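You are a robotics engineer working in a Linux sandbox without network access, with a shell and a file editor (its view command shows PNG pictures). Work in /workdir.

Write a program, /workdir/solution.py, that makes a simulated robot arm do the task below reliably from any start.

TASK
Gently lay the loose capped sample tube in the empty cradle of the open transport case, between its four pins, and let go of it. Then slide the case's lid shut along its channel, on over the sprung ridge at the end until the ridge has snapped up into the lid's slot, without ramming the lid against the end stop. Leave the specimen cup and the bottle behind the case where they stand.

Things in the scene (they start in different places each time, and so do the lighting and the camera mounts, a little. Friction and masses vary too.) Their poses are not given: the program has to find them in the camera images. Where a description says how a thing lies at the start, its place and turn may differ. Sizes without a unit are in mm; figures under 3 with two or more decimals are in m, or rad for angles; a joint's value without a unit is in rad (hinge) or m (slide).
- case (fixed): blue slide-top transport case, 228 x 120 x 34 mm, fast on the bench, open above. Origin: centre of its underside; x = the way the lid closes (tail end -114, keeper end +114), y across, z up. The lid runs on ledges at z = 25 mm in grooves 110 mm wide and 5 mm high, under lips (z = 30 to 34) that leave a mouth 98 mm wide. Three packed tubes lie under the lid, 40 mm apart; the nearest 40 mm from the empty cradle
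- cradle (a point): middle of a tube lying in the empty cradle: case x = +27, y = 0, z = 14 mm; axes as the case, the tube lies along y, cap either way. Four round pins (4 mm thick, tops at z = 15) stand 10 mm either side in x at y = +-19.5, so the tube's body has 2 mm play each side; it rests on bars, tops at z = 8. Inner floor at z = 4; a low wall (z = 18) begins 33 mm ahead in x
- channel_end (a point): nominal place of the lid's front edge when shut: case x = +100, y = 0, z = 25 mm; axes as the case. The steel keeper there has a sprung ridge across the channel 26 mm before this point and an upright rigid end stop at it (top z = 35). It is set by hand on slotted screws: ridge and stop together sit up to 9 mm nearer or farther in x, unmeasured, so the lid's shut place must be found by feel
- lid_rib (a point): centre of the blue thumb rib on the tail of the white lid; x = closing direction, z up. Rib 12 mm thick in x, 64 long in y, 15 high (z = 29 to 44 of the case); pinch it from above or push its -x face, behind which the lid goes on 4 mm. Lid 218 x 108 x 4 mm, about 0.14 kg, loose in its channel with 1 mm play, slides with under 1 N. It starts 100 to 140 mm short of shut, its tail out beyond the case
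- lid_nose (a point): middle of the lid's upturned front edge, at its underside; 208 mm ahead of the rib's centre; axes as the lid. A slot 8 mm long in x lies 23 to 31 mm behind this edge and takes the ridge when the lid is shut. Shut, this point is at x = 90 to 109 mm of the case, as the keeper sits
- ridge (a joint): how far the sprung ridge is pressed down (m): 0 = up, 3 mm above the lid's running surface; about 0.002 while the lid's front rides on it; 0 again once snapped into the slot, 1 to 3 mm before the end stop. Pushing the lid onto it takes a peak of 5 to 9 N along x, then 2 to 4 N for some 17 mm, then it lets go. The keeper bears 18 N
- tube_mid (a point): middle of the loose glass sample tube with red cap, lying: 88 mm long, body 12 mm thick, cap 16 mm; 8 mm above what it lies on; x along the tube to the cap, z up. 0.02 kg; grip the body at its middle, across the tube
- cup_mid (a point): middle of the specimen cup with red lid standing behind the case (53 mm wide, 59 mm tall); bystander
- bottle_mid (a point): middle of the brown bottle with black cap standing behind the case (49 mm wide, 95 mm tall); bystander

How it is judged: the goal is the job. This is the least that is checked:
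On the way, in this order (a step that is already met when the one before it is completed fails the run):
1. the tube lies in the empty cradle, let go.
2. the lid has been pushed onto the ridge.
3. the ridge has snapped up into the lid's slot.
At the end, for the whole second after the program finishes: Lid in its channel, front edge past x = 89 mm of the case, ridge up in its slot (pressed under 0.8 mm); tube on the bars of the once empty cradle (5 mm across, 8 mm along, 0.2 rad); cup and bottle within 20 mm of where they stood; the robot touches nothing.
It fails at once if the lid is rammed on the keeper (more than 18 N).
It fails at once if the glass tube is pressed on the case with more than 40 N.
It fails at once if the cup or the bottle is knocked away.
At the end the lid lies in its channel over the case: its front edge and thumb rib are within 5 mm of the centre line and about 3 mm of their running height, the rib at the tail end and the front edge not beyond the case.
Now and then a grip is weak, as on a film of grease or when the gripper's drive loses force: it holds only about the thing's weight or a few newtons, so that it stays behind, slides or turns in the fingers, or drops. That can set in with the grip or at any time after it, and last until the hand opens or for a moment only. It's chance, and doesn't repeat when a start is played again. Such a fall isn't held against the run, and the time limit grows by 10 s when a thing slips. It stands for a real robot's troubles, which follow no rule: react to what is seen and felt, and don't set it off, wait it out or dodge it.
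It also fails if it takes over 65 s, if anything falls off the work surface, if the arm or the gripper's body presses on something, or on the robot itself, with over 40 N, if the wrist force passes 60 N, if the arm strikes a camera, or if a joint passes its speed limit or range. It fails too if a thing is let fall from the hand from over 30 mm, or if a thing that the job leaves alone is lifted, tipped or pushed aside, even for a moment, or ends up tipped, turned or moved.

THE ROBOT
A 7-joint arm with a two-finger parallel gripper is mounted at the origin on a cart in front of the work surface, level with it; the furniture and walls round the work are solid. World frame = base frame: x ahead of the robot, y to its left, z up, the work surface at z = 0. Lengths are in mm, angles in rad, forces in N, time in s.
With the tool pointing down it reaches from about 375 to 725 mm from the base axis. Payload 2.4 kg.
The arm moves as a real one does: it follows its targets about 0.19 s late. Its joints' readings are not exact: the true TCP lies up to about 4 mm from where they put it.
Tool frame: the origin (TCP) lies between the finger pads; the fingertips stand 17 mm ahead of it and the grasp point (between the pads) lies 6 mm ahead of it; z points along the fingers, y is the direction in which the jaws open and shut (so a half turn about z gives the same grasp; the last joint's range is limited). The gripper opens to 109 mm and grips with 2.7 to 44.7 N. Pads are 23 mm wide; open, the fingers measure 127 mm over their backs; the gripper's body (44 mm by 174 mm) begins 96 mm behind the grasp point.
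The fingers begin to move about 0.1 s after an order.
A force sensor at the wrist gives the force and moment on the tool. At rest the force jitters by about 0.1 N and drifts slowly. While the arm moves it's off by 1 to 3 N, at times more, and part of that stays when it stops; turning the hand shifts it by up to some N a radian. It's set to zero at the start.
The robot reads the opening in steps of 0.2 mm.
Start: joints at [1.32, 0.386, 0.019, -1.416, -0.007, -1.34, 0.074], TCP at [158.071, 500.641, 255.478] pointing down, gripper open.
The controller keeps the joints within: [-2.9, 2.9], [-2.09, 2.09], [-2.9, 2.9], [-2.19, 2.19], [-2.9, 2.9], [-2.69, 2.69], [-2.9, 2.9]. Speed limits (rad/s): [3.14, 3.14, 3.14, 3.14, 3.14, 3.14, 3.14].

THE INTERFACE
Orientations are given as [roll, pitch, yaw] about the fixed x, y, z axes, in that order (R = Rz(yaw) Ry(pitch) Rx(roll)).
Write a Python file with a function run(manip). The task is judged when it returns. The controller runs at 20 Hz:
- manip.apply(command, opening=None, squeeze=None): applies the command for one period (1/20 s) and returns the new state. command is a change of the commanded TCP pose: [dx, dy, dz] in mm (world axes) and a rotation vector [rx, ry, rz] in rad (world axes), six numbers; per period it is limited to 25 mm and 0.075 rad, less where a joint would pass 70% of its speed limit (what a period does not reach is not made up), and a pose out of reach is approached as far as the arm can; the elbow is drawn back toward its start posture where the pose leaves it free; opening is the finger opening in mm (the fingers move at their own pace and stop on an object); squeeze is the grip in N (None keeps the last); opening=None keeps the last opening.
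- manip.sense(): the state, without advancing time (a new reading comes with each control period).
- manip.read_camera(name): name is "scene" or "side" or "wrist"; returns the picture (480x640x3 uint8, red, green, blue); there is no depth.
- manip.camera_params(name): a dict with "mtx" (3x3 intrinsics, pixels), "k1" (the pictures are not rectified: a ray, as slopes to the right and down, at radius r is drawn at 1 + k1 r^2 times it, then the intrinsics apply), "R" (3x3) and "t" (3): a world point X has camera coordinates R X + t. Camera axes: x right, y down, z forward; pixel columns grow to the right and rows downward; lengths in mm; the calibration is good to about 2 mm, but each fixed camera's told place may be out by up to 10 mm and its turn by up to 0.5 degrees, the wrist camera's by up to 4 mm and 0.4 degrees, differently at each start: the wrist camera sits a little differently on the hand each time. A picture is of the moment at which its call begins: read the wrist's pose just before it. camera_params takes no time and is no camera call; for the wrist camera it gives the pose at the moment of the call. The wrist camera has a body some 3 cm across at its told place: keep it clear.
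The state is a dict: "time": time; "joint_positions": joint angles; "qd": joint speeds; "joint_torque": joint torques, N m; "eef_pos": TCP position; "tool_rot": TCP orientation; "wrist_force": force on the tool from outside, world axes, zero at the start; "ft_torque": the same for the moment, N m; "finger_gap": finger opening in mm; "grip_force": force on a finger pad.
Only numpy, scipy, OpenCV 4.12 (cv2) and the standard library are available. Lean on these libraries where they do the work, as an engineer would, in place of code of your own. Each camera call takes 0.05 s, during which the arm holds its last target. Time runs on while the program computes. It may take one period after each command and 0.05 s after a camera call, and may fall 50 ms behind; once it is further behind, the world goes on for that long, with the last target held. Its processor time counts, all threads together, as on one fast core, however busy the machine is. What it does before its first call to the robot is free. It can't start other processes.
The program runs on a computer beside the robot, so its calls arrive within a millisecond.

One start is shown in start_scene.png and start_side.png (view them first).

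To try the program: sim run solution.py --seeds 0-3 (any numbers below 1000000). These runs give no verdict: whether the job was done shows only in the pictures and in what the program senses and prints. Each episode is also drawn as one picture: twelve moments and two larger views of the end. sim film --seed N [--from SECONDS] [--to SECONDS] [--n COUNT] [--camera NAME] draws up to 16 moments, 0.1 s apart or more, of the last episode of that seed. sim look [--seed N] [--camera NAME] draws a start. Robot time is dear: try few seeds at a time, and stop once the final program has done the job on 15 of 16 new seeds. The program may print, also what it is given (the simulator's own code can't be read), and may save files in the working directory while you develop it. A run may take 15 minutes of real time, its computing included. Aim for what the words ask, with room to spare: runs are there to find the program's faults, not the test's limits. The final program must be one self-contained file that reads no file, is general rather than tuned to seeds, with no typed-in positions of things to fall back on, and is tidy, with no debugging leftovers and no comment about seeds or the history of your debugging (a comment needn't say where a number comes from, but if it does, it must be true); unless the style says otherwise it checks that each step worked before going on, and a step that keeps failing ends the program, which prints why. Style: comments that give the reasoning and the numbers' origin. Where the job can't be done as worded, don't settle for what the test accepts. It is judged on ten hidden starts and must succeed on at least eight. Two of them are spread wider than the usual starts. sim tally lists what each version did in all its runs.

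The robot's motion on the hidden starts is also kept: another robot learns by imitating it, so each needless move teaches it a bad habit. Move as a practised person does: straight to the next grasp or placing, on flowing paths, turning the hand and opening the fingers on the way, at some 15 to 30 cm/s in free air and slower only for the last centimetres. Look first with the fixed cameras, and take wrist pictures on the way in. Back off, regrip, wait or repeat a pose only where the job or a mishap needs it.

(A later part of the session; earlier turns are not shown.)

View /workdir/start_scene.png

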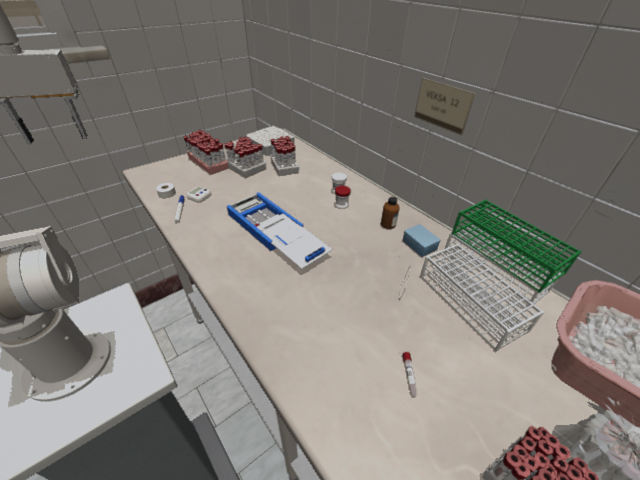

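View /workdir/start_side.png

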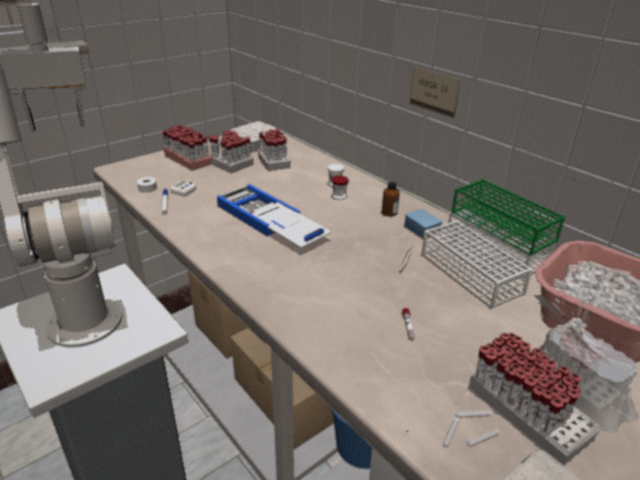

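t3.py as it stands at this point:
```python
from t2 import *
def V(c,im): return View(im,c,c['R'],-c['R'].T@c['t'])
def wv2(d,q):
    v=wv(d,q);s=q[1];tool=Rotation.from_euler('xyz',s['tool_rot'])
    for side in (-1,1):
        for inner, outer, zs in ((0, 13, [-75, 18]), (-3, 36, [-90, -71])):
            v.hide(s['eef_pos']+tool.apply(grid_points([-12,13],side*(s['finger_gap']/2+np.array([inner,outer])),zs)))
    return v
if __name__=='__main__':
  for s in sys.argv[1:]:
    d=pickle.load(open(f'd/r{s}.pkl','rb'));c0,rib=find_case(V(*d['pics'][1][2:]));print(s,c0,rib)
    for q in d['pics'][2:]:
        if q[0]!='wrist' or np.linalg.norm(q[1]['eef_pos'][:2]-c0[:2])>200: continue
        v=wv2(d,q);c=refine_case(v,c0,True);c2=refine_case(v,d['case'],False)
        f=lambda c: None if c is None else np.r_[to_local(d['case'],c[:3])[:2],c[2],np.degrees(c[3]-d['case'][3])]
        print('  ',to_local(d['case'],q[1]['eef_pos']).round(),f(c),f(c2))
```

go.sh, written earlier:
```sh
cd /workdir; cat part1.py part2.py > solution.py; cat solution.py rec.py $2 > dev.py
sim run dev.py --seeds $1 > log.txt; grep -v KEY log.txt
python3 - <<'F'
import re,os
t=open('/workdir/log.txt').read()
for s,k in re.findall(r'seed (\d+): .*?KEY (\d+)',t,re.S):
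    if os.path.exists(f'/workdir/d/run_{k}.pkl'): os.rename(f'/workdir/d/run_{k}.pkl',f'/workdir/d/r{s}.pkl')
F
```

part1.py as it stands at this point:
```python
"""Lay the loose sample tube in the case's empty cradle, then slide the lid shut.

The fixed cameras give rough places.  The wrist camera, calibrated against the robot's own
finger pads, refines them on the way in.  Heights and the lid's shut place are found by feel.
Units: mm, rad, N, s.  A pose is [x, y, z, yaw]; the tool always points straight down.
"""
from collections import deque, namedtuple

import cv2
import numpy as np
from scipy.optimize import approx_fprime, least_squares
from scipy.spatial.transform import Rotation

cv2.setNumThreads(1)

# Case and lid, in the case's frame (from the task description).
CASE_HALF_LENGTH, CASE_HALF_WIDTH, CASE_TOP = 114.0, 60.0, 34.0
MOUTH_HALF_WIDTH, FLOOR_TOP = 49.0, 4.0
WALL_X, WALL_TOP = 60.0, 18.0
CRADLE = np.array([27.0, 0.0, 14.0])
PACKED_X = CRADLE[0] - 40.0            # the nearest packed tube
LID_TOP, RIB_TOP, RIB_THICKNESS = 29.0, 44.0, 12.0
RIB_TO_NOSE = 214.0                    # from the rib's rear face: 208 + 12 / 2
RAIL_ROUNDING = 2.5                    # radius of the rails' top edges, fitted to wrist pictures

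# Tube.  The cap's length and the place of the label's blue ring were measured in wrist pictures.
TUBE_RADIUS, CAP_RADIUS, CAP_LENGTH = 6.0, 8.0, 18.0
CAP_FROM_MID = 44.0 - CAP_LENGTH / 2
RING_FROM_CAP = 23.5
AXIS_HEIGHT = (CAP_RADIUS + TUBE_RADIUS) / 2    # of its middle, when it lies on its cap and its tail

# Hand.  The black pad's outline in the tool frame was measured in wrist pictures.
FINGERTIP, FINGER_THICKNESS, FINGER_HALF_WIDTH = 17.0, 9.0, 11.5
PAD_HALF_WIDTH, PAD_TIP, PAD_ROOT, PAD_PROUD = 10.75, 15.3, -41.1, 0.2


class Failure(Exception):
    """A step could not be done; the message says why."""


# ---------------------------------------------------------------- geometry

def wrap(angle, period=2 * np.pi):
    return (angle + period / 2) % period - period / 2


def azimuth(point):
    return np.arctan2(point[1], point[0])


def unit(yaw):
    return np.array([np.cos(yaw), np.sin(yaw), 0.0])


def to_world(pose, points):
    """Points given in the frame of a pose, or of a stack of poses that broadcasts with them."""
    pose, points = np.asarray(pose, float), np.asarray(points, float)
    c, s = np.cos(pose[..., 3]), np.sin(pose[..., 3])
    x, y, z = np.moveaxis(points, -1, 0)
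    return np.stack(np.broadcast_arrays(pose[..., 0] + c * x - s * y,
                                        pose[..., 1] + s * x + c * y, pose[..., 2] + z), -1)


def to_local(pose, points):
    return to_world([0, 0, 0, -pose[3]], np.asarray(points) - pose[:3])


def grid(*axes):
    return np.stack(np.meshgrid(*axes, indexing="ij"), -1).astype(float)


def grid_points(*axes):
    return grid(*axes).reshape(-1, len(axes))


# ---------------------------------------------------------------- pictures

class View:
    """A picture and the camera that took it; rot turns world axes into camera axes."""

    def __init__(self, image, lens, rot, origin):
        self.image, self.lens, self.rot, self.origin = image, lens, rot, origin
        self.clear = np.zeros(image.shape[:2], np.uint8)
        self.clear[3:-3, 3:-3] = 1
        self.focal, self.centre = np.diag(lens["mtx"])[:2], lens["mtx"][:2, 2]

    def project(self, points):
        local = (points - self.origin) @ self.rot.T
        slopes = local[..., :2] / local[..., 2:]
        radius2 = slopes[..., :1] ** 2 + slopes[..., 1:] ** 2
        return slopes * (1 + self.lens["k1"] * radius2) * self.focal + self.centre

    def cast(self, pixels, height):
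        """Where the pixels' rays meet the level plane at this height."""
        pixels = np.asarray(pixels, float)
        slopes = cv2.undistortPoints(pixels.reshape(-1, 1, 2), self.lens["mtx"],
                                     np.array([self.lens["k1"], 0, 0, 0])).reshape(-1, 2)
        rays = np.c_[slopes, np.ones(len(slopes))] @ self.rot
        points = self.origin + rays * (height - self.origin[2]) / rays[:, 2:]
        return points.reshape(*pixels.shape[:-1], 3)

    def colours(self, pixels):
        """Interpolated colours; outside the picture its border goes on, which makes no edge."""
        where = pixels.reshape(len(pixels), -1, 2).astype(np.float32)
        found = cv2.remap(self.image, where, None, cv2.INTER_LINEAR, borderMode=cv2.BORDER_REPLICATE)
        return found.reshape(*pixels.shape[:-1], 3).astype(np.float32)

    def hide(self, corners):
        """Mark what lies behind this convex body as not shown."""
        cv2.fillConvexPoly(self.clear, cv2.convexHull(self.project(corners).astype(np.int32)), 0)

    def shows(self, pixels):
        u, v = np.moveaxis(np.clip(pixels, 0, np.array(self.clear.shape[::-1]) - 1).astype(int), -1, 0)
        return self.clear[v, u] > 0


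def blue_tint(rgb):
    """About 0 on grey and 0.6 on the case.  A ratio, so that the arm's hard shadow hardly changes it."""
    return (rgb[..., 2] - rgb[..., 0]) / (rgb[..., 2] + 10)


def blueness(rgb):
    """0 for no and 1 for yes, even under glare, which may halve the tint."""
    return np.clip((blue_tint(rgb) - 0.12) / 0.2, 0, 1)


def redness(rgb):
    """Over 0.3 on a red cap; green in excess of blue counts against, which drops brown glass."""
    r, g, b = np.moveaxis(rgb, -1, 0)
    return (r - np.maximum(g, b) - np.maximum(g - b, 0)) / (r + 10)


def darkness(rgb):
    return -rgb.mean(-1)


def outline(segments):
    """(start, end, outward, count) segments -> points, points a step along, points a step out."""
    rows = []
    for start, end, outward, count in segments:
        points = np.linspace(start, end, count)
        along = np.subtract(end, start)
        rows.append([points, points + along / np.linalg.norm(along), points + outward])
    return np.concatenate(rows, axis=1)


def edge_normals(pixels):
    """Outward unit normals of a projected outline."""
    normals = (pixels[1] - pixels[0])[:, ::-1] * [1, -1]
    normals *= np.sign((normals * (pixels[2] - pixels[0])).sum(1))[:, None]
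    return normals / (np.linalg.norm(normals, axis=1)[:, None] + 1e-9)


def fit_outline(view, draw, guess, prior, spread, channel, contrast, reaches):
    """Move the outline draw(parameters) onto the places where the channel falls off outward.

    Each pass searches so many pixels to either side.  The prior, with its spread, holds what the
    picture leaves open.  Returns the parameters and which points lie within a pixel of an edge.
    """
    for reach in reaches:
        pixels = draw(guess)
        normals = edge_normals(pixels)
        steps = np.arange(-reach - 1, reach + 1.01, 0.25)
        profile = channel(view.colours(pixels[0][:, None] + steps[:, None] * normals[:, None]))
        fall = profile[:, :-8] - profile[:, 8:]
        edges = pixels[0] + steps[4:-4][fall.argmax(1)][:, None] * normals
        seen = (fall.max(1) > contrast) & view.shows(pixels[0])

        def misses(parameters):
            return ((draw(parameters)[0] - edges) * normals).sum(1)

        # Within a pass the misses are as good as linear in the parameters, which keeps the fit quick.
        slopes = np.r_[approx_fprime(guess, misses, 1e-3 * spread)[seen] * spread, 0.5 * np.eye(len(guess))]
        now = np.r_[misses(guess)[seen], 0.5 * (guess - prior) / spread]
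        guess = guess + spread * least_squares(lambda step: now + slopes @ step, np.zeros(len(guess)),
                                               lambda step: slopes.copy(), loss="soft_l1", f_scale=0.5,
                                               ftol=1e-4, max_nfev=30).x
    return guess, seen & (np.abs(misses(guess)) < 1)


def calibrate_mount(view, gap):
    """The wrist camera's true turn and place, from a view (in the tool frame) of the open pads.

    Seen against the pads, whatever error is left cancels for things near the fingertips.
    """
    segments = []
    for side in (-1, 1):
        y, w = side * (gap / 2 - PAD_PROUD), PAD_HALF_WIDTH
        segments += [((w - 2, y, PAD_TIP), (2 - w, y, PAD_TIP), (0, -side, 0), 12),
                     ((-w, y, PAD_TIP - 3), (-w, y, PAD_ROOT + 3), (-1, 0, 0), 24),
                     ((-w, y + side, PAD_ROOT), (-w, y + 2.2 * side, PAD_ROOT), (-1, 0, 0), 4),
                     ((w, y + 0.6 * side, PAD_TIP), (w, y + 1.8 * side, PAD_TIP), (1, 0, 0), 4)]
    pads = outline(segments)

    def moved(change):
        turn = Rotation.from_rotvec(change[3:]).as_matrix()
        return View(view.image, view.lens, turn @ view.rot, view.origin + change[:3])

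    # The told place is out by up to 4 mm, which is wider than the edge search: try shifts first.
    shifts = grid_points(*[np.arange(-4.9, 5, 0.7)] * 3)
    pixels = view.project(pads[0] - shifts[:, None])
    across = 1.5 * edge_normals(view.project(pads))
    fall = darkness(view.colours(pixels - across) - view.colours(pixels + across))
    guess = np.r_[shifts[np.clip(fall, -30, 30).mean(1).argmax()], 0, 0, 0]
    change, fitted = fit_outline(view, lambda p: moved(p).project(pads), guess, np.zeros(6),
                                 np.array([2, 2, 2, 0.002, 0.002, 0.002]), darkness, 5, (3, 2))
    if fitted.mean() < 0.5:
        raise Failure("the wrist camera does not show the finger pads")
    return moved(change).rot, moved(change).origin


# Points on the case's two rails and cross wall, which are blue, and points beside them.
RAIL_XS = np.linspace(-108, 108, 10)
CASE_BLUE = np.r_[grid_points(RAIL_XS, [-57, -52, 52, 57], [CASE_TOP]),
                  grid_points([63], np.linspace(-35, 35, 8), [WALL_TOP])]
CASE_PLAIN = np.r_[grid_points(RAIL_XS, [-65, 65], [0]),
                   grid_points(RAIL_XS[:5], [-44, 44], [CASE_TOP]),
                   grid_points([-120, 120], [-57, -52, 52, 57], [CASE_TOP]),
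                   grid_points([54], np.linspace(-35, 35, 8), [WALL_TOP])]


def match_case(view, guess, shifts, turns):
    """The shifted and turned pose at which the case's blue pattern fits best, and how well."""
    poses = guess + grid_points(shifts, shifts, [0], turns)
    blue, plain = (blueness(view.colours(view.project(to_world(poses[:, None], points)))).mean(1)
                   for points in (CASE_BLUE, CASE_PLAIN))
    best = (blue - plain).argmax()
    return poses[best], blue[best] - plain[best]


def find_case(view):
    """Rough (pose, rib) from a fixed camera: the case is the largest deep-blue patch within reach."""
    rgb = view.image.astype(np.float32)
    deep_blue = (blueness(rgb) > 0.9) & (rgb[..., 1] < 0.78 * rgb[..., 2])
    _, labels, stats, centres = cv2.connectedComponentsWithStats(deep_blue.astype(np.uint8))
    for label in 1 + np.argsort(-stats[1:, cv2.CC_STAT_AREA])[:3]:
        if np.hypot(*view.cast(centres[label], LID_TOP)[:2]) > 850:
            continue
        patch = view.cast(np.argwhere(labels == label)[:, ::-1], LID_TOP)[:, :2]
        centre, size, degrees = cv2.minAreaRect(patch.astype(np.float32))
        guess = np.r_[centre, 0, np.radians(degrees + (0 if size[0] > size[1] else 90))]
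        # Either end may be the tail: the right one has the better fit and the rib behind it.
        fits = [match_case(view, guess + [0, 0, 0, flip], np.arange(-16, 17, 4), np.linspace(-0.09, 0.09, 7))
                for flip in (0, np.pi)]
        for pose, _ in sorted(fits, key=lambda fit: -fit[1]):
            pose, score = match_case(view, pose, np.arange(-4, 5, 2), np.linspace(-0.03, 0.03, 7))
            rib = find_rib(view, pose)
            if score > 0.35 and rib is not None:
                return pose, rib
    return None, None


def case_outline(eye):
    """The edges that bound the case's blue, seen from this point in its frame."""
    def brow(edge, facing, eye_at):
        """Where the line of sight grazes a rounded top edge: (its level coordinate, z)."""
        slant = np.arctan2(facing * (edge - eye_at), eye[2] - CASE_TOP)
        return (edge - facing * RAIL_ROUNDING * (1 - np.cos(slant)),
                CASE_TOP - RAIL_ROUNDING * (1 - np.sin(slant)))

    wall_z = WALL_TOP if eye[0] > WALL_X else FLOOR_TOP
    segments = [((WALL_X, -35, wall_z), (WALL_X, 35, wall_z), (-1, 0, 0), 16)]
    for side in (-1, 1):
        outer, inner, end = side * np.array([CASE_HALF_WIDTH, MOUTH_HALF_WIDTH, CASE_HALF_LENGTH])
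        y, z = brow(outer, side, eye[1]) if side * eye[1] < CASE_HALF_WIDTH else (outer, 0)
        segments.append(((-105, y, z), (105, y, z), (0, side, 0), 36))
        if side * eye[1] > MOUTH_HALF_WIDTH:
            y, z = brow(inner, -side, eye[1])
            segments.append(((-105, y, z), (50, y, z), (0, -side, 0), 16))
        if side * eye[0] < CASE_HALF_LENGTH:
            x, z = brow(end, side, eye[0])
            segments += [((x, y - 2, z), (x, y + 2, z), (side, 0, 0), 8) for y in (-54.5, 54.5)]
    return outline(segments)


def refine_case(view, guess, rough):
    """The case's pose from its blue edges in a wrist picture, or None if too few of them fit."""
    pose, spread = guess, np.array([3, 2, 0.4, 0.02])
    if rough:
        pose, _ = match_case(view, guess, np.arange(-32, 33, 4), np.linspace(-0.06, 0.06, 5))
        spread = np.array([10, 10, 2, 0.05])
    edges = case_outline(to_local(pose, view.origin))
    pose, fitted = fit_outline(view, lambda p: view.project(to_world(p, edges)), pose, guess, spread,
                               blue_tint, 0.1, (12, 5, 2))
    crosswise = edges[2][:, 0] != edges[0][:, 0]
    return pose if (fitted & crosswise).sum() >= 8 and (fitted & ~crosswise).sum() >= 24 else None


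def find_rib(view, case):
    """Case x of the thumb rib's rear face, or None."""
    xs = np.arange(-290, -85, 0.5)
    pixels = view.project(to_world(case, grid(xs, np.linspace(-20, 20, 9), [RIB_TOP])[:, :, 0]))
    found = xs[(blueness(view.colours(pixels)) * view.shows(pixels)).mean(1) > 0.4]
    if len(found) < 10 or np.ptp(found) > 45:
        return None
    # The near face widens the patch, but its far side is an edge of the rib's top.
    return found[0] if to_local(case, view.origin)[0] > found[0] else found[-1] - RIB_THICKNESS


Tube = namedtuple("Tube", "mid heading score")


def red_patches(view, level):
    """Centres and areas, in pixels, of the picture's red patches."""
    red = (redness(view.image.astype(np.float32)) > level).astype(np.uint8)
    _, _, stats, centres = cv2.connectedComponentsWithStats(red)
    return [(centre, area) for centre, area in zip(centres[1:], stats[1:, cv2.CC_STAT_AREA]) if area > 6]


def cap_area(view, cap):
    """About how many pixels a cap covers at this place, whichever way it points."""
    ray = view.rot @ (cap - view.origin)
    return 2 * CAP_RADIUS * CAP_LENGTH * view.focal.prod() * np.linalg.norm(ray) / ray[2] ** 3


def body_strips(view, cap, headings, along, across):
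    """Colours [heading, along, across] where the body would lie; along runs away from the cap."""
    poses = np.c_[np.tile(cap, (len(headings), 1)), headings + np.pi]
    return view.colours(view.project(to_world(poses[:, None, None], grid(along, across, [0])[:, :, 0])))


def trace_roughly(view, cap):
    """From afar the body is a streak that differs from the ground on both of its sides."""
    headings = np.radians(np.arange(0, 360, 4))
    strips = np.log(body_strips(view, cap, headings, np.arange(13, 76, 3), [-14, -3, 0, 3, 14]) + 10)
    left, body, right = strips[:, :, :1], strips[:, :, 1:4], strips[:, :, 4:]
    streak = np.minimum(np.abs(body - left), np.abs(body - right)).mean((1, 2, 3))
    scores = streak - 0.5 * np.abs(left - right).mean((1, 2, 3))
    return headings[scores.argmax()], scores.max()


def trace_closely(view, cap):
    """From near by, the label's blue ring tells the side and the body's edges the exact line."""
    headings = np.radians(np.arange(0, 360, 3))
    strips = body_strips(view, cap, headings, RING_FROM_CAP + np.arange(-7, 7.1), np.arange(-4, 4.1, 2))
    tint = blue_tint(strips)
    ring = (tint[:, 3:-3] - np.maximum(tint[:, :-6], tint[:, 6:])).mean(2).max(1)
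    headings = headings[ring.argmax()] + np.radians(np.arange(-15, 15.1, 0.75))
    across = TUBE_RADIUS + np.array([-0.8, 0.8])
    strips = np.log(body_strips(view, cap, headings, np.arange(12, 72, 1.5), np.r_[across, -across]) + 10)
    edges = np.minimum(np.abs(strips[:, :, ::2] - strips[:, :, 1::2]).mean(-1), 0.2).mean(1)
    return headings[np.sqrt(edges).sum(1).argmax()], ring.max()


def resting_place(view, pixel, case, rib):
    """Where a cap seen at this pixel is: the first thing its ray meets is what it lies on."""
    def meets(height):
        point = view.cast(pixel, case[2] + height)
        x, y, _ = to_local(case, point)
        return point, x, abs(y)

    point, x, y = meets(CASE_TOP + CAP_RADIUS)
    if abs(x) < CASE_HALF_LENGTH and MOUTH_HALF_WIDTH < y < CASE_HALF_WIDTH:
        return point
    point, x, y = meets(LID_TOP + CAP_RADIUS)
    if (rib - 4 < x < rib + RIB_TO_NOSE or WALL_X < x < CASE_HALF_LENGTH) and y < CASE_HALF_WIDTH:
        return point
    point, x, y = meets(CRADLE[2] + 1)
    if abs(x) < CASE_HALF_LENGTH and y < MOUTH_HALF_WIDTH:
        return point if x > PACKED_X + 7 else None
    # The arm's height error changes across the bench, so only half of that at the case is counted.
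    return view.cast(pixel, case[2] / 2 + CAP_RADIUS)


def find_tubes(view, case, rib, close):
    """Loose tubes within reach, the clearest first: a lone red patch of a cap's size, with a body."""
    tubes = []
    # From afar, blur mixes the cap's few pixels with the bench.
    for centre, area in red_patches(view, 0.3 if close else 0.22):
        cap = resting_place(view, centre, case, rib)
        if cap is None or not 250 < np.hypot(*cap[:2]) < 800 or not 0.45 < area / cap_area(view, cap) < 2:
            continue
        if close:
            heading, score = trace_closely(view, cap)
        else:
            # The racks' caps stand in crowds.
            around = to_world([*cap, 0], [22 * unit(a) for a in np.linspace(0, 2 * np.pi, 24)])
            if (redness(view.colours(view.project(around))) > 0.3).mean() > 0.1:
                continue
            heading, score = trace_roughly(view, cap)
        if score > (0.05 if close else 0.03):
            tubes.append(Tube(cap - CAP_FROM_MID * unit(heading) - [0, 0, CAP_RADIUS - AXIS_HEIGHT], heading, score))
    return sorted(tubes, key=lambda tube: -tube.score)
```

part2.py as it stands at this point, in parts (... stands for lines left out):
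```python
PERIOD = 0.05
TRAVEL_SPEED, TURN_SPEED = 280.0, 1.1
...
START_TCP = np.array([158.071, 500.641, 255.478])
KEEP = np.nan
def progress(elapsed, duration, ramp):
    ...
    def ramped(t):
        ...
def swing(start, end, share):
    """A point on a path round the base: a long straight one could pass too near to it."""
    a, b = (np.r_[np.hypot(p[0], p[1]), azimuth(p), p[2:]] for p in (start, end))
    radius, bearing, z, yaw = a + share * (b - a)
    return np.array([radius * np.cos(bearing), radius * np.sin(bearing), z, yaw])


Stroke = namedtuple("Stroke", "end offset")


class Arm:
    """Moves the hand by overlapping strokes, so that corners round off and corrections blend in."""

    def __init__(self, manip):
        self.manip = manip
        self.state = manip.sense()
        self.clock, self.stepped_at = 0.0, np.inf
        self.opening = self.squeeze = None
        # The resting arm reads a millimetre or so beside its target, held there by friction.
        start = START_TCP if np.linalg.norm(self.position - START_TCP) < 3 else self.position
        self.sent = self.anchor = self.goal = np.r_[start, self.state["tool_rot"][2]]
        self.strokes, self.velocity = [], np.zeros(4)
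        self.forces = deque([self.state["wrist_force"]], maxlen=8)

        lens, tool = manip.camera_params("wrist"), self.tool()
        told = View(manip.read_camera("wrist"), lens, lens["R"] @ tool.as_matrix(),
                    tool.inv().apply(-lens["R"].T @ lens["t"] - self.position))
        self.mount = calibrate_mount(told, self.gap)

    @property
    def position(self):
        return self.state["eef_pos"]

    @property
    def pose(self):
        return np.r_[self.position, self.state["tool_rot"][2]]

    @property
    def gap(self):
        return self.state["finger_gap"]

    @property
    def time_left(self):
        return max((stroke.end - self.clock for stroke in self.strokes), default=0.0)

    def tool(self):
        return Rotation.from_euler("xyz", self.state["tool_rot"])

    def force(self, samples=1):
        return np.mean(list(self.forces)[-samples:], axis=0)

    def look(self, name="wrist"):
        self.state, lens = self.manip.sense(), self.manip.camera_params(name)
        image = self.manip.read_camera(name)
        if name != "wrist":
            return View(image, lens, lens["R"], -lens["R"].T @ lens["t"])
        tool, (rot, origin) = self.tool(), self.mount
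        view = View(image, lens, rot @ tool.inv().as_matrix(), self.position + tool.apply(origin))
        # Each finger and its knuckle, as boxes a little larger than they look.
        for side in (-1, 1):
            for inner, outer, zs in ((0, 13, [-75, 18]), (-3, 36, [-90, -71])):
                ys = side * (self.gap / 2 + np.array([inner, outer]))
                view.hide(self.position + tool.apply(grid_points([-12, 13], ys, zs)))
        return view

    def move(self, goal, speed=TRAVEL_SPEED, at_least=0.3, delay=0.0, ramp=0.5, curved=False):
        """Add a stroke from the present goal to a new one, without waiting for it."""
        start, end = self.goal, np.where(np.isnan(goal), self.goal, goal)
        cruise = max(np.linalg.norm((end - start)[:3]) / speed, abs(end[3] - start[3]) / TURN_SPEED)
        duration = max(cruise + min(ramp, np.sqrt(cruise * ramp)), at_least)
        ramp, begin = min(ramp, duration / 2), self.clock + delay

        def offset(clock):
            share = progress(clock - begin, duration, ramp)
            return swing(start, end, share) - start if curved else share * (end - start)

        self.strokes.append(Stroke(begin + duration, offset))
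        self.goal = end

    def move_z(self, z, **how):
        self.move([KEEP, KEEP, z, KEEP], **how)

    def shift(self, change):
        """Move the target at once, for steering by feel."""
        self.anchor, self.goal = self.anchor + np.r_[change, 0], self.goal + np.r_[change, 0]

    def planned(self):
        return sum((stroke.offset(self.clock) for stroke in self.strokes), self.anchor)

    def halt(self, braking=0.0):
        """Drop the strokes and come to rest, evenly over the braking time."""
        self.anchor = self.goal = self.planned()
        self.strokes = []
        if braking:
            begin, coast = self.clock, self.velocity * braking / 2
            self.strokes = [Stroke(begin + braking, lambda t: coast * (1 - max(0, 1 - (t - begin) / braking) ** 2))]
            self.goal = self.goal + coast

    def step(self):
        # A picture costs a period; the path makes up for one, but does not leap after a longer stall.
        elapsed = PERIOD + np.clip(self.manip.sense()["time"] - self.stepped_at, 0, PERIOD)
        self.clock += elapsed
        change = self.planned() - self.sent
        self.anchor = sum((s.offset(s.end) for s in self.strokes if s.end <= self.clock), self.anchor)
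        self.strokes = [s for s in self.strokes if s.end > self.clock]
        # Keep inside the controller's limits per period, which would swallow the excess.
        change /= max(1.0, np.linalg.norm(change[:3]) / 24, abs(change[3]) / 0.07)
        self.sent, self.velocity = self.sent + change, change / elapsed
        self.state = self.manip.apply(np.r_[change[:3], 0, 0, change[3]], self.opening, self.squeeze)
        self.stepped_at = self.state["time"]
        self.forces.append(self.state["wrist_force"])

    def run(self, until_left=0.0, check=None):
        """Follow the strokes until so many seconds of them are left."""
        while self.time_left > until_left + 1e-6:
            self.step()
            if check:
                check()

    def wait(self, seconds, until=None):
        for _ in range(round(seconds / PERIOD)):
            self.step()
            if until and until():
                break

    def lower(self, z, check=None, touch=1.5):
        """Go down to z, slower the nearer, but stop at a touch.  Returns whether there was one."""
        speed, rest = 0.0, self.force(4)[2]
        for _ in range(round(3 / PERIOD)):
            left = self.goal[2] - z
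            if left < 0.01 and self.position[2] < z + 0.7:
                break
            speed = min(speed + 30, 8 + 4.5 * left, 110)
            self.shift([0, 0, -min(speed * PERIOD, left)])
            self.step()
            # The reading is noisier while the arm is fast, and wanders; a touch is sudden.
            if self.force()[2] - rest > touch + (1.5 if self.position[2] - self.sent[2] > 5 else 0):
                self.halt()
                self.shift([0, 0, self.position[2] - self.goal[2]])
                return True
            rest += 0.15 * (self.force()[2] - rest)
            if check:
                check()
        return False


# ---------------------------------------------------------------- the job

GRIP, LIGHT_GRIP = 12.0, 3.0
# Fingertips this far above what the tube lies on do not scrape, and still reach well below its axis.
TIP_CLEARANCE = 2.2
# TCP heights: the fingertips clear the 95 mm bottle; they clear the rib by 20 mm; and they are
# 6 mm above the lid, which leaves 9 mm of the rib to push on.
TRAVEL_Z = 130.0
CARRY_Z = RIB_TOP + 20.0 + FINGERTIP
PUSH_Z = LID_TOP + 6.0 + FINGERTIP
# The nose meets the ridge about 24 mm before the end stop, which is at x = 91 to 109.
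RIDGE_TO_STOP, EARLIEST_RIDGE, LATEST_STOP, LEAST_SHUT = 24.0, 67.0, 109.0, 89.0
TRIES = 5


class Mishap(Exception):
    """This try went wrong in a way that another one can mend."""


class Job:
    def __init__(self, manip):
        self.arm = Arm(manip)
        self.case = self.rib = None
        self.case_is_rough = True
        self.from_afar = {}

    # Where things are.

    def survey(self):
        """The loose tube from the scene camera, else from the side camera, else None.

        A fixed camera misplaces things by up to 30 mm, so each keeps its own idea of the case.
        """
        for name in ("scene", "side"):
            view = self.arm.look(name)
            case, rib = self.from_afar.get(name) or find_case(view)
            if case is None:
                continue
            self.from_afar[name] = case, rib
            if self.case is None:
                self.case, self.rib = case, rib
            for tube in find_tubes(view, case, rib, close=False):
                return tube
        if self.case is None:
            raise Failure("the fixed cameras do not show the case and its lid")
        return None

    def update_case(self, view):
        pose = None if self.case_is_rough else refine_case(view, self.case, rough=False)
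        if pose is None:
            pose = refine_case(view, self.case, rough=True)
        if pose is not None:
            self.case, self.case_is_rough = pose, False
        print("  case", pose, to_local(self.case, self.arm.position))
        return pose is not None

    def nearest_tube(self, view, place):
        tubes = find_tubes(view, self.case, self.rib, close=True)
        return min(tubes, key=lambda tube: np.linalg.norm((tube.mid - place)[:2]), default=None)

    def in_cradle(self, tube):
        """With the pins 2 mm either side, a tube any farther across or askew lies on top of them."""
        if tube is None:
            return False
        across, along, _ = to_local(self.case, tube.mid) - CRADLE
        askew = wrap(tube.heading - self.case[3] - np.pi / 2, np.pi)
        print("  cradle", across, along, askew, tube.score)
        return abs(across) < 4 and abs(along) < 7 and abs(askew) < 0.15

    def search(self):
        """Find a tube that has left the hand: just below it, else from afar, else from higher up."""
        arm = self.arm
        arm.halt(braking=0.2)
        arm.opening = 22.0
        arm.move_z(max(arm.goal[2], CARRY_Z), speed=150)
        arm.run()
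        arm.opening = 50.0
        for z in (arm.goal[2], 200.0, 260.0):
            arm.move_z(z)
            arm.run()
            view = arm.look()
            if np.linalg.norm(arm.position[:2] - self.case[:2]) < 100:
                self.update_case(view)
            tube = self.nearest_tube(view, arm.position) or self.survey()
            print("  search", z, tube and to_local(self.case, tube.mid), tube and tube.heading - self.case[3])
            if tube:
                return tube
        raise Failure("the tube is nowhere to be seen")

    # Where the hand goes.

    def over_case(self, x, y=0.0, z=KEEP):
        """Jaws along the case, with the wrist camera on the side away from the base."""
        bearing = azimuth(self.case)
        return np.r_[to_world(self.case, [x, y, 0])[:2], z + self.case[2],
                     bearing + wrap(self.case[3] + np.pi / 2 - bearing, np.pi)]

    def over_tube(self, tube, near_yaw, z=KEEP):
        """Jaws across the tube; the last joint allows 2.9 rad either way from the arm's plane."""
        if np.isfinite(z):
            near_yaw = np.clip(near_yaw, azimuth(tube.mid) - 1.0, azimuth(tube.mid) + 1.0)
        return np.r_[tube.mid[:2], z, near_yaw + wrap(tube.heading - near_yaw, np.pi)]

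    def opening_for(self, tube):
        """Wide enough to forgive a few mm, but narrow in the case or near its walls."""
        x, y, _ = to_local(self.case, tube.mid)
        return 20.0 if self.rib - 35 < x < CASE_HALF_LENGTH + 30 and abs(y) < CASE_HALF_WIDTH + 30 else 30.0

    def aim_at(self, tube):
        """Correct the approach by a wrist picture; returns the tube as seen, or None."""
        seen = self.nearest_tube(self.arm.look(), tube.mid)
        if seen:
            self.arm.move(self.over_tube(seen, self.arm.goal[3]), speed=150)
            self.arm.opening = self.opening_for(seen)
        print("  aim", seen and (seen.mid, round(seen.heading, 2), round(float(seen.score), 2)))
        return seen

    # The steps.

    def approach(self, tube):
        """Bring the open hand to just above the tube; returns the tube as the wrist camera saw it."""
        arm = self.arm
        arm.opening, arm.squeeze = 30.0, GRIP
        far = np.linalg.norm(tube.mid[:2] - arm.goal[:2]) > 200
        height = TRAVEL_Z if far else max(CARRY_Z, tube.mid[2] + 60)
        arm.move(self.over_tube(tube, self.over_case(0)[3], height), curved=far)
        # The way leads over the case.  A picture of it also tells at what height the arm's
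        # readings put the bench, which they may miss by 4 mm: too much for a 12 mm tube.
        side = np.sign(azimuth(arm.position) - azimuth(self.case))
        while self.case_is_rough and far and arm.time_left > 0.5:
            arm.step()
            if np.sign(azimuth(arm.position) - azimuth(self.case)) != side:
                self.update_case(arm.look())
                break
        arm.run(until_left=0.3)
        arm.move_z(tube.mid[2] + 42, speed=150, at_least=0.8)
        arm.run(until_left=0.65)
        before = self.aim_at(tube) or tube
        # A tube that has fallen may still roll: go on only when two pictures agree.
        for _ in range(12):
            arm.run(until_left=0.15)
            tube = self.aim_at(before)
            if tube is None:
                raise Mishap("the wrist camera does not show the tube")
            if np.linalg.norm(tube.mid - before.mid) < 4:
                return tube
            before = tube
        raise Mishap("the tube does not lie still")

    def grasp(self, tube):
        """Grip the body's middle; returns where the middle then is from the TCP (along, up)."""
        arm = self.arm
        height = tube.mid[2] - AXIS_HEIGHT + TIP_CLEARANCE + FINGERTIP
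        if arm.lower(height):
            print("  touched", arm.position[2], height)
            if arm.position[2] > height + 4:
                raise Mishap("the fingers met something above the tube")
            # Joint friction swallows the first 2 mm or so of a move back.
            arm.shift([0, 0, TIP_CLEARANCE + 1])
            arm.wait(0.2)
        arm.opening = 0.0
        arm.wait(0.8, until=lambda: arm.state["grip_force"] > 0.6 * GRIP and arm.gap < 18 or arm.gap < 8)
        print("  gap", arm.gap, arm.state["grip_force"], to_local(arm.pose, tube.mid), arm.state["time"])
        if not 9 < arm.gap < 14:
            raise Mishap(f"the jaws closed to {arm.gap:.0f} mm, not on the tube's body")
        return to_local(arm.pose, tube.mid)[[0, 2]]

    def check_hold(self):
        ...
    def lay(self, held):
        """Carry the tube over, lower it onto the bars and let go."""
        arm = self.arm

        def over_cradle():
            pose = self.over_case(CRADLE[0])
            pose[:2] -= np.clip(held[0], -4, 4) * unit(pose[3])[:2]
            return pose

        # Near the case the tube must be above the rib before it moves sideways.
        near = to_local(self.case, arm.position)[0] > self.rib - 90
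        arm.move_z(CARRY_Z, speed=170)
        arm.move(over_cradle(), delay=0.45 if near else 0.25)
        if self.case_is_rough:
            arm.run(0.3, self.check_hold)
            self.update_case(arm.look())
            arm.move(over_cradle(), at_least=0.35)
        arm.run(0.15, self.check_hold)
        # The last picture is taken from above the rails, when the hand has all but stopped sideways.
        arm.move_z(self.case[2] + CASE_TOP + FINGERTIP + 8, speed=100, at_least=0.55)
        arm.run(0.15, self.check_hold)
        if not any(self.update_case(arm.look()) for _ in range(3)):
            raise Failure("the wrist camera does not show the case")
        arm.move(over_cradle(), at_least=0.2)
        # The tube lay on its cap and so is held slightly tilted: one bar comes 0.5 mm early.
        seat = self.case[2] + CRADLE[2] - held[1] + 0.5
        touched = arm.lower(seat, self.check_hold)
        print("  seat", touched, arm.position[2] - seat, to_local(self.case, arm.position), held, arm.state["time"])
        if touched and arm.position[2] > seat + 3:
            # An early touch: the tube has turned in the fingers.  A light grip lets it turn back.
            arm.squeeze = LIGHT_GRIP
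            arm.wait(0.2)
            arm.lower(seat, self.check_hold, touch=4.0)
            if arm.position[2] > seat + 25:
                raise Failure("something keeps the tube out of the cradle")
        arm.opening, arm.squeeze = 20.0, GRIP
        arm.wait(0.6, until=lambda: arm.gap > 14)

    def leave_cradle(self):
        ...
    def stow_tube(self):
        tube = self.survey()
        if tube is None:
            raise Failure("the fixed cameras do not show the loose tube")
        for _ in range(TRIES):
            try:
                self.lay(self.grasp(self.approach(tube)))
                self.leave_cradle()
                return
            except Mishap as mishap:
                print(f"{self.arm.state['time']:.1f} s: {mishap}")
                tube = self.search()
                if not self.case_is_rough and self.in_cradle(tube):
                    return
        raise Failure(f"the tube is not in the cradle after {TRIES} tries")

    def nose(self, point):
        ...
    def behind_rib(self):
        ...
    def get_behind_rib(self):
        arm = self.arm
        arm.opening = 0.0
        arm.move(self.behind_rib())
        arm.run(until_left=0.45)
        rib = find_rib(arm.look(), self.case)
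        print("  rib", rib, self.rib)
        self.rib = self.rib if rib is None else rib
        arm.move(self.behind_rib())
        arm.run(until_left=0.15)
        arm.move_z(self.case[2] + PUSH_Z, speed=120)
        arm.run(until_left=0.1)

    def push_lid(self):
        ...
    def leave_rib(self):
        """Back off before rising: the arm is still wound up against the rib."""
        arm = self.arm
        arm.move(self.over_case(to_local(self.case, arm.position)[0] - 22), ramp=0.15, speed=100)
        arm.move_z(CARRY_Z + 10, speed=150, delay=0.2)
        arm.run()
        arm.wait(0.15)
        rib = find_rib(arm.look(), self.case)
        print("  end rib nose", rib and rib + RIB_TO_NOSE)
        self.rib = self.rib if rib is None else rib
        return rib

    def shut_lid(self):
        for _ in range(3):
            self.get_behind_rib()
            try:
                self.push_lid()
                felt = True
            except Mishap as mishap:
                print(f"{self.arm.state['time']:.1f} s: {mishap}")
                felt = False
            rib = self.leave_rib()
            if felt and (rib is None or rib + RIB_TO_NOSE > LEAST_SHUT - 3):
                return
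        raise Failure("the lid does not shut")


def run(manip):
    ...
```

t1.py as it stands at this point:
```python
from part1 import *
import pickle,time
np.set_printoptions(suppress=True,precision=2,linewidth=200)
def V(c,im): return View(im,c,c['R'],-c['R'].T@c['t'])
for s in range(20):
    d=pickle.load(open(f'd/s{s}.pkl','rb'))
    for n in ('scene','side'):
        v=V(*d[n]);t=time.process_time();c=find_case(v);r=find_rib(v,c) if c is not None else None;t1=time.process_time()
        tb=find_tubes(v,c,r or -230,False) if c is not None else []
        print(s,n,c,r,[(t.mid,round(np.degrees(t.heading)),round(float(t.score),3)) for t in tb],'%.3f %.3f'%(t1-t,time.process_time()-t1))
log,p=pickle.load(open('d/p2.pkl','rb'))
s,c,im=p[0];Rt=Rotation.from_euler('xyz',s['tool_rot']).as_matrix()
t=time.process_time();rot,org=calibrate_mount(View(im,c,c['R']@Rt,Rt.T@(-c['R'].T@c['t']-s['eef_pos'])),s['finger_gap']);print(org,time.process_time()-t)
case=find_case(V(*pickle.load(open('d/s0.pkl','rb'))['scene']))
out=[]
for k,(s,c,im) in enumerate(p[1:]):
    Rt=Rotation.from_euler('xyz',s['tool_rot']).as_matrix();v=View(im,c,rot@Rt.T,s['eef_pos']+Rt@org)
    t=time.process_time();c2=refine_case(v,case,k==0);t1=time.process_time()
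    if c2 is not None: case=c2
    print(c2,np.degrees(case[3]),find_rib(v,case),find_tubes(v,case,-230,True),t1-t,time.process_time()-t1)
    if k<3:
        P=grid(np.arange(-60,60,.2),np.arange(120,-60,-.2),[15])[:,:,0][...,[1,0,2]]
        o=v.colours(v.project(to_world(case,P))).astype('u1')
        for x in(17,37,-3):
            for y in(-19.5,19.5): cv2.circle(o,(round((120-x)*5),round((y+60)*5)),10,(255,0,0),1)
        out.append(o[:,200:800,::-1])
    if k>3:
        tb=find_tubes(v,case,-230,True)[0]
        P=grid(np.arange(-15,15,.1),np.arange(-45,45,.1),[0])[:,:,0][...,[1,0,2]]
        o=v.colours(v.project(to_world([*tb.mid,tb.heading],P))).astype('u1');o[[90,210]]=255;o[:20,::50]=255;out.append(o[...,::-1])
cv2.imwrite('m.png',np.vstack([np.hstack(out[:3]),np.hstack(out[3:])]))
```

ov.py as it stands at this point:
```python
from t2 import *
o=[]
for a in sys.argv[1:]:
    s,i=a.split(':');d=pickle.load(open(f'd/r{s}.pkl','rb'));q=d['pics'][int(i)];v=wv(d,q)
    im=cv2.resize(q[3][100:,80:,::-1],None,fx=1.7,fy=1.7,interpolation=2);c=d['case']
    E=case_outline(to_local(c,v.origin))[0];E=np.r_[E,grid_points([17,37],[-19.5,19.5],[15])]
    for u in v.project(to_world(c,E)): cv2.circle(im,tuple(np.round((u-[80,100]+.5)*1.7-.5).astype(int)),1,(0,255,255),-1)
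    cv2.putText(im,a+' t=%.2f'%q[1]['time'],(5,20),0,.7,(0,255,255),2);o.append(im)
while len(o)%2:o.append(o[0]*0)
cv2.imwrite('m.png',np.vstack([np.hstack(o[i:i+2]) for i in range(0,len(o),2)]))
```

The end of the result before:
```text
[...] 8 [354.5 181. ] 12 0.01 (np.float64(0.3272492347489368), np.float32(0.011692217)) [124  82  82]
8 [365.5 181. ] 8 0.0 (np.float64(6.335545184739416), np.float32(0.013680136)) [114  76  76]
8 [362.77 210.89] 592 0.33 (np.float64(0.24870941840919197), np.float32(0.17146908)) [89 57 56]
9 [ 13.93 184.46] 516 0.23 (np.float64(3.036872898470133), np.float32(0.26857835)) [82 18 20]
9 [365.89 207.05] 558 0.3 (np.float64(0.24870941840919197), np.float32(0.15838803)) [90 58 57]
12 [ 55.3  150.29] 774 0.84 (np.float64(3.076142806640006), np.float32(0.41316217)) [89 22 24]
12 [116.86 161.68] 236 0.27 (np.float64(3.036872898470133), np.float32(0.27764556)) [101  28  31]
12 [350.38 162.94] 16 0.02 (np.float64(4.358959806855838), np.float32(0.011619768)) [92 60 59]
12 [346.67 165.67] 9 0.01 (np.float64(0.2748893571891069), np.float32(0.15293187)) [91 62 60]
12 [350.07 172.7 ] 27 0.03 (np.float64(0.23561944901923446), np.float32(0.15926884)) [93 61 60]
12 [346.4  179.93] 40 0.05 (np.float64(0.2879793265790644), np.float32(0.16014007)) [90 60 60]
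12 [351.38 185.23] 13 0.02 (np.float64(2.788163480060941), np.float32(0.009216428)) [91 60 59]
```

```bash
cd /workdir; python3 - <<'E'
s=open('part1.py').read()
a=s.index("def red_patches");b=s.index("def cap_area")
s=s[:a]+'''def red_patches(view):
    """Centre and area, in pixels, of each red patch.

    Glare, shadow and blur may weaken a cap's redness from 0.7 to 0.25, so each patch is found
    with a low threshold and then cut at half of its own strength.
    """
    red = redness(view.image.astype(np.float32))
    count, labels, stats, _ = cv2.connectedComponentsWithStats((red > 0.15).astype(np.uint8))
    for label in range(1, count):
        left, top, width, height, area = stats[label]
        if 8 < area < 6000:
            box = np.s_[top:top + height, left:left + width]
            inside = labels[box] == label
            pixels = np.argwhere(inside & (red[box] > 0.5 * np.percentile(red[box][inside], 80)))
            yield pixels.mean(0)[::-1] + [left, top], len(pixels)


'''+s[b:]
s=s.replace('''    # From afar, blur mixes the cap's few pixels with the bench.
    for centre, area in red_patches(view, 0.3 if close else 0.22):''','''    for centre, area in red_patches(view):''')
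s=s.replace("Over 0.3 on a red cap; green","About 0.7 on a red cap; green").replace("(around))) > 0.3)","(around))) > 0.2)")
s=s.replace("PACKED_X = CRADLE[0] - 40.0            # the nearest packed tube","PACKED_XS = CRADLE[0] - np.array([40.0, 80.0, 120.0])\nPIN_XS, PIN_Y, PIN_TOP = CRADLE[0] + np.array([-30.0, -10.0, 10.0]), 19.5, 15.0")
a=s.index("def resting_place");b=s.index("def find_tubes")
s=s[:a]+'''def resting_place(view, pixel, case, rib):
    """Where a cap seen at this pixel is, taking it to lie on the first thing that its ray meets.

    None for the cap of a packed tube.
    """
    def meets(height):
        point = view.cast(pixel, case[2] + height)
        x, y, _ = to_local(case, point)
        return point, x, abs(y)

    inside, x, y = meets(CRADLE[2] + 1)
    in_case = abs(x) < CASE_HALF_LENGTH and y < MOUTH_HALF_WIDTH
    if np.abs(x - PACKED_XS).min() < 8 and abs(y - CAP_FROM_MID) < 10:
        return None
    point, x, y = meets(CASE_TOP + CAP_RADIUS)
    if abs(x) < CASE_HALF_LENGTH and MOUTH_HALF_WIDTH < y < CASE_HALF_WIDTH:
        return point
    point, x, y = meets(LID_TOP + CAP_RADIUS)
    if (rib - 4 < x < rib + RIB_TO_NOSE or WALL_X < x < CASE_HALF_LENGTH) and y < CASE_HALF_WIDTH:
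        return point
    # The arm's height error changes across the bench, so only half of that at the case counts there.
    return inside if in_case else view.cast(pixel, case[2] / 2 + CAP_RADIUS)


def ground_height(points, rib, margin):
    """Height of the case, lid and packed tube under these points of its frame, grown by a margin."""
    blocks = [  # x from, x to, |y| from, |y| to, top
        (rib, rib + RIB_THICKNESS, 0, 32, RIB_TOP),
        (rib - 4, rib + RIB_TO_NOSE, 0, 54, LID_TOP),
        (-CASE_HALF_LENGTH, CASE_HALF_LENGTH, MOUTH_HALF_WIDTH, CASE_HALF_WIDTH, CASE_TOP),
        (WALL_X, CASE_HALF_LENGTH, 0, MOUTH_HALF_WIDTH, LID_TOP),
        (-CASE_HALF_LENGTH, PACKED_XS[0] + TUBE_RADIUS, 0, MOUTH_HALF_WIDTH, CRADLE[2] + TUBE_RADIUS),
        *((x - 2, x + 2, PIN_Y - 2, PIN_Y + 2, PIN_TOP) for x in PIN_XS)]
    x, y = points[..., 0], np.abs(points[..., 1])
    return np.max([top * ((x0 - margin < x) & (x < x1 + margin) & (y0 - margin < y) & (y < y1 + margin))
                   for x0, x1, y0, y1, top in blocks], axis=0)


'''+s[b:]
s=s.replace('''    return pose if (fitted & crosswise).sum() >= 8 and (fitted & ~crosswise).sum() >= 24 else None''','''    held_both_ways = (fitted & crosswise).sum() >= 8 and (fitted & ~crosswise).sum() >= 24
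    # The case stands on the bench, which the arm's readings miss by 4 mm at most.
    return pose if held_both_ways and abs(pose[2]) < 5 else None''').replace("or None if too few of them fit.","or None if they do not fit.")
a=s.index("    found = xs[(blueness");b=s.index("Tube = namedtuple")
s=s[:a]+'''    shown = view.shows(pixels)
    found = np.flatnonzero((blueness(view.colours(pixels)) * shown).mean(1) > 0.4)
    if len(found) < 10 or np.ptp(xs[found]) > 45 or found[0] < 4 or found[-1] > len(xs) - 5:
        return None
    # The near face widens the patch, but its far side, if nothing hides it, is an edge of the rib's top.
    if to_local(case, view.origin)[0] > xs[found[0]]:
        return xs[found[0]] if shown[found[0] - 4].mean() > 0.4 else None
    return xs[found[-1]] - RIB_THICKNESS if shown[found[-1] + 4].mean() > 0.4 else None


'''+s[b:]
s=s.replace("np.arange(-290, -85, 0.5)","np.arange(-290, -80, 0.5)")
open('part1.py','w').write(s)

s=open('part2.py').read()
s=s.replace("def lower(self, z, check=None, touch=1.5):","def lower(self, z, top_speed, check=None, touch=1.5):").replace("8 + 4.5 * left, 110)","8 + 4.5 * left, top_speed)").replace("range(round(3 / PERIOD))","range(round(4 / PERIOD))")
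s=s.replace("arm.lower(seat, self.check_hold)","arm.lower(seat, 75, self.check_hold)").replace("arm.lower(seat, self.check_hold, touch","arm.lower(seat, 25, self.check_hold, touch")
a=s.index("    def over_tube(");b=s.index("    # The steps.")
s=s[:a]+'''    def plan_grasp(self, tube, near_yaw):
        """The roomiest way for the fingers to get down on either side of the tube's middle."""
        yaw = near_yaw + wrap(tube.heading - near_yaw, np.pi)
        tips = tube.mid[2] - AXIS_HEIGHT + TIP_CLEARANCE
        # Opening, margin to obstacles, and how far off centre the hand may be.  In the last choice
        # a fingertip rolls the tube aside.  More than 4 mm along it, the fingers would meet the pins.
        for opening, margin, leeway in ((30, 8, 0), (22, 3, 3), (17, 1.2, 1.5), (14, 0.3, 3.5)):
            ys = opening / 2 + np.linspace(0, FINGER_THICKNESS, 4)
            fingers = grid_points(np.linspace(-FINGER_HALF_WIDTH, FINGER_HALF_WIDTH, 9), np.r_[ys, -ys], [0])
            shifts = grid_points([0, -4, 4] if leeway else [0], np.linspace(-leeway, leeway, 15), [0])
            shifts = shifts[np.argsort(np.linalg.norm(shifts, axis=1))]
            prints = to_local(self.case, to_world([*tube.mid, yaw], shifts[:, None] + fingers))
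            ground = ground_height(prints, self.rib, margin).max(1)
            for shift in shifts[(ground == 0) | (ground + self.case[2] < tips)]:
                place = to_world([*tube.mid, yaw], shift)
                return Grasp(tube, np.r_[place[:2], tips + FINGERTIP, yaw], opening, opening < 30 or tips > 7)
        return None

    def aim_at(self, tube):
        """Correct the approach by a wrist picture; returns the grasp."""
        arm = self.arm
        view = arm.look()
        self.update_rib(view)
        seen = self.nearest_tube(view, tube.mid)
        grasp = seen and self.plan_grasp(seen, arm.goal[3])
        print("  aim", seen and (seen.mid, to_local(self.case, seen.mid), round(seen.heading, 2), round(float(seen.score), 2)), grasp and grasp[2:])
        if grasp:
            arm.move(grasp.pose * [1, 1, KEEP, 1], speed=150)
            arm.opening = grasp.opening
        return seen, grasp

'''+s[b:]
s=s.replace("class Job:",'Grasp = namedtuple("Grasp", "tube pose opening tight")\n\n\nclass Job:')
s=s.replace('''    def nearest_tube(''','''    def update_rib(self, view):
        rib = None if self.case_is_rough else find_rib(view, self.case)
        if rib is not None:
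            self.rib = rib
        return rib is not None

    def nearest_tube(''')
s=s.replace('''            tube = self.nearest_tube(view, arm.position) or''','''            self.update_rib(view)
            tube = self.nearest_tube(view, arm.position) or''')
s=s.replace('''        height = TRAVEL_Z if far else max(CARRY_Z, tube.mid[2] + 60)
        arm.move(self.over_tube(tube, self.over_case(0)[3], height), curved=far)
''','''        # Of the two ways round, take the one with the shorter turn to the cradle, as far as the
        # last joint allows: 1.0 + pi / 2 from the arm's plane leaves it 0.3 rad to spare.
        near_yaw = np.clip(self.over_case(0)[3], azimuth(tube.mid) - 1.0, azimuth(tube.mid) + 1.0)
        yaw = near_yaw + wrap(tube.heading - near_yaw, np.pi)
        arm.move([*tube.mid[:2], TRAVEL_Z if far else CARRY_Z + 20, yaw], curved=far)
''')
a=s.index("        arm.move_z(tube.mid[2] + 42");b=s.index("            print(\"  touched\"")
s=s[:a]+'''        by_case = ground_height(to_local(self.case, tube.mid), self.rib, 50) > 0
        arm.move_z(RIB_TOP + FINGERTIP + 8 if by_case else tube.mid[2] + 42, speed=150, at_least=0.8)
        arm.run(until_left=0.65)
        before = self.aim_at(tube)[0] or tube
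        # A tube that has fallen may still roll: go on only when two pictures agree.
        for _ in range(12):
            arm.run(until_left=0.15)
            tube, grasp = self.aim_at(before)
            if tube is None:
                raise Mishap("the wrist camera does not show the tube")
            if np.linalg.norm(tube.mid - before.mid) < 4:
                if grasp is None:
                    raise Failure("the tube lies where the fingers cannot get round it")
                return grasp
            before = tube
        raise Mishap("the tube does not lie still")

    def grip(self, grasp):
        """Grip the body's middle; returns where the middle then is from the TCP (along, up)."""
        arm, tube, height = self.arm, grasp.tube, grasp.pose[2]
        # The arm needs 0.25 s to stop and gives 5 to 10 N a millimetre: where it is tight, go slowly.
        if arm.lower(height, 25 if grasp.tight else 110, touch=2.5):
'''+s[b:]
s=s.replace("self.lay(self.grasp(","self.lay(self.grip(").replace("just above the tube; returns the tube as the wrist camera saw it.","just above the tube; returns the grasp.")
s=s.replace('''        rib = find_rib(arm.look(), self.case)
        print("  rib", rib, self.rib)
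        self.rib = self.rib if rib is None else rib
''','''        # Unseen from near by, the rib may be up to 8 mm farther back than it looked from afar.
        old = self.rib
        if not self.update_rib(arm.look()):
            self.rib -= 8
        print("  rib", old, self.rib)
''')
s=s.replace('''        rib = find_rib(arm.look(), self.case)
        print("  end rib nose", rib and rib + RIB_TO_NOSE)
        self.rib = self.rib if rib is None else rib
        return rib
''','''        self.update_rib(arm.look())
        print("  end rib nose", self.rib + RIB_TO_NOSE)
''').replace('''        arm.move(self.over_case(to_local(self.case, arm.position)[0] - 22), ramp''','''        self.rib = self.nose(arm.position) - RIB_TO_NOSE
        arm.move(self.over_case(to_local(self.case, arm.position)[0] - 22), ramp''').replace('''            rib = self.leave_rib()
            if felt and (rib is None or rib + RIB_TO_NOSE > LEAST_SHUT - 3):''','''            self.leave_rib()
            if felt and self.rib + RIB_TO_NOSE > LEAST_SHUT - 2:''')
open('part2.py','w').write(s)
E
cat > t4.py <<'E'
from t3 import *
import time
for s in range(20):
    d=pickle.load(open(f'd/s{s}.pkl','rb'));o=[]
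    for n in ('scene','side'):
        v=V(*d[n]);c,r=find_case(v);t=time.process_time();o.append([(t.mid[:2].round().tolist(),round(np.degrees(t.heading)),round(float(t.score),2)) for t in find_tubes(v,c,r,False)]);o.append(round(time.process_time()-t,3))
    print(s,o)
for s in (16,17,19,9):
    d=pickle.load(open(f'd/r{s}.pkl','rb'))
    for i,q in enumerate(d['pics'][:13]):
        if q[0]=='wrist' and i>2:
            v=wv2(d,q);print(s,i,find_rib(v,d['case']),[(to_local(d['case'],t.mid).round(1).tolist(),round(float(t.score),2)) for t in find_tubes(v,d['case'],d['rib'],True)])
E
OMP_NUM_THREADS=1 python3 t4.py; bash go.sh 15
```

```text
0 [[([549.0, -390.0], 64, 0.15)], 0.008, [], 0.006]
1 [[([615.0, -237.0], 24, 0.09)], 0.008, [], 0.007]
2 [[([487.0, -259.0], 332, 0.32)], 0.008, [([508.0, -245.0], 320, 0.24)], 0.007]
3 [[([536.0, -332.0], 260, 0.17)], 0.007, [([537.0, -336.0], 264, 0.13)], 0.007]
4 [[([558.0, -273.0], 300, 0.15)], 0.007, [([552.0, -282.0], 304, 0.08)], 0.008]
5 [[([527.0, -239.0], 308, 0.19)], 0.007, [([524.0, -235.0], 316, 0.15)], 0.008]
6 [[([511.0, -233.0], 244, 0.09)], 0.007, [([478.0, -286.0], 48, 0.17), ([759.0, -65.0], 64, 0.04)], 0.009]
7 [[([407.0, -245.0], 44, 0.1)], 0.008, [], 0.006]
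8 [[([583.0, -320.0], 172, 0.16)], 0.009, [([572.0, -336.0], 164, 0.14)], 0.007]
9 [[([530.0, -271.0], 100, 0.27)], 0.007, [([519.0, -272.0], 96, 0.14)], 0.007]
10 [[([443.0, -358.0], 340, 0.11)], 0.007, [([437.0, -353.0], 344, 0.12)], 0.008]
11 [[([378.0, -413.0], 328, 0.15)], 0.007, [([393.0, -407.0], 340, 0.06)], 0.007]
12 [[([423.0, -388.0], 116, 0.2)], 0.007, [([414.0, -378.0], 112, 0.24)], 0.007]
13 [[([581.0, -307.0], 84, 0.22)], 0.006, [([576.0, -309.0], 80, 0.13)], 0.008]
14 [[([463.0, -444.0], 264, 0.11)], 0.007, [([461.0, -451.0], 264, 0.14)], 0.007]
15 [[([272.0, 21.0], 100, 0.37), ([541.0, -343.0], 144, 0.14)], 0.008, [([535.0, -342.0], 140, 0.16)], 0.008]
16 [[([443.0, -448.0], 48, 0.24)], 0.007, [([450.0, -452.0], 48, 0.24)], 0.007]
17 [[([499.0, -348.0], 16, 0.1)], 0.007, [([489.0, -360.0], 20, 0.14)], 0.008]
18 [[([480.0, -484.0], 244, 0.11)], 0.007, [([482.0, -472.0], 240, 0.11)], 0.007]
19 [[([457.0, -253.0], 40, 0.1)], 0.007, [], 0.006]
16 3 None [([-597.6, 84.9, 7.8], 0.15)]
16 4 None [([-597.5, 84.5, 7.8], 0.16)]
16 5 None []
16 7 -239.5 [([-203.0, 27.8, 36.0], 0.09)]
16 8 -239.5 [([-202.9, 27.5, 36.0], 0.17)]
16 9 -239.5 [([-202.4, 27.7, 36.0], 0.17)]
16 12 -241.0 [([-203.8, 27.6, 36.0], 0.16)]
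17 3 None [([-475.1, 52.7, 7.7], 0.39)]
17 4 None [([-474.7, 52.2, 7.7], 0.38)]
17 5 None []
17 6 None []
17 7 None []
17 8 None []
17 9 None []
17 10 None []
17 11 None []
17 12 None []
19 3 -235.5 [([-300.7, -79.2, 7.5], 0.37)]
19 4 -235.0 [([-300.4, -79.5, 7.5], 0.34)]
19 5 None [([5.9, -1.5, 14.0], 0.35)]
19 6 None [([5.9, -1.5, 14.0], 0.35)]
19 7 None [([6.1, -1.3, 14.0], 0.35)]
19 8 None [([5.9, -1.4, 14.0], 0.35)]
19 9 None [([5.9, -1.4, 14.0], 0.35)]
19 10 None [([6.0, -1.4, 14.0], 0.35)]
19 11 None [([5.9, -1.4, 14.0], 0.34)]
19 12 None [([5.9, -1.5, 14.0], 0.36)]
9 3 None [([-467.9, -8.6, 8.2], 0.16)]
9 4 None [([-468.1, -9.1, 8.2], 0.2)]
9 5 None []
9 6 None [([29.4, -3.8, 36.0], 0.23)]
9 7 -240.5 []
9 8 -110.5 []
9 9 -110.5 []
seed 15: ran (12.4 s)
  peaks (forces smoothed over 0.04 s; joint_speed as a share of its limit): {'wrist_N': 1.29, 'joint_speed': 0.68}
  printed:
      aim None None
      aim None None
    3.6 s: the wrist camera does not show the tube
      search 81.0 [-133.79  261.78    7.  ] 0.40138208885201143
      aim None None
      aim None None
    5.2 s: the wrist camera does not show the tube
      search 81.0 [-133.14  261.8     7.  ] 0.40138208885201143
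      aim None None
      aim None None
    6.8 s: the wrist camera does not show the tube
      search 81.0 [-131.98  261.92    7.  ] 0.40138208885201143
      aim None None
      aim None None
    8.4 s: the wrist camera does not show the tube
      search 81.0 [-133.53  261.73    7.  ] 0.40138208885201143
      aim None None
      aim None None
    10.1 s: the wrist camera does not show the tube
      search 81.0 [-133.86  261.93    7.  ] 0.40138208885201143
    Gave up: the tube is not in the cradle after 5 tries
    END t=11.05
seed 15 drawn, picture: /workdir/pics/film_50_15.png
1 run
```

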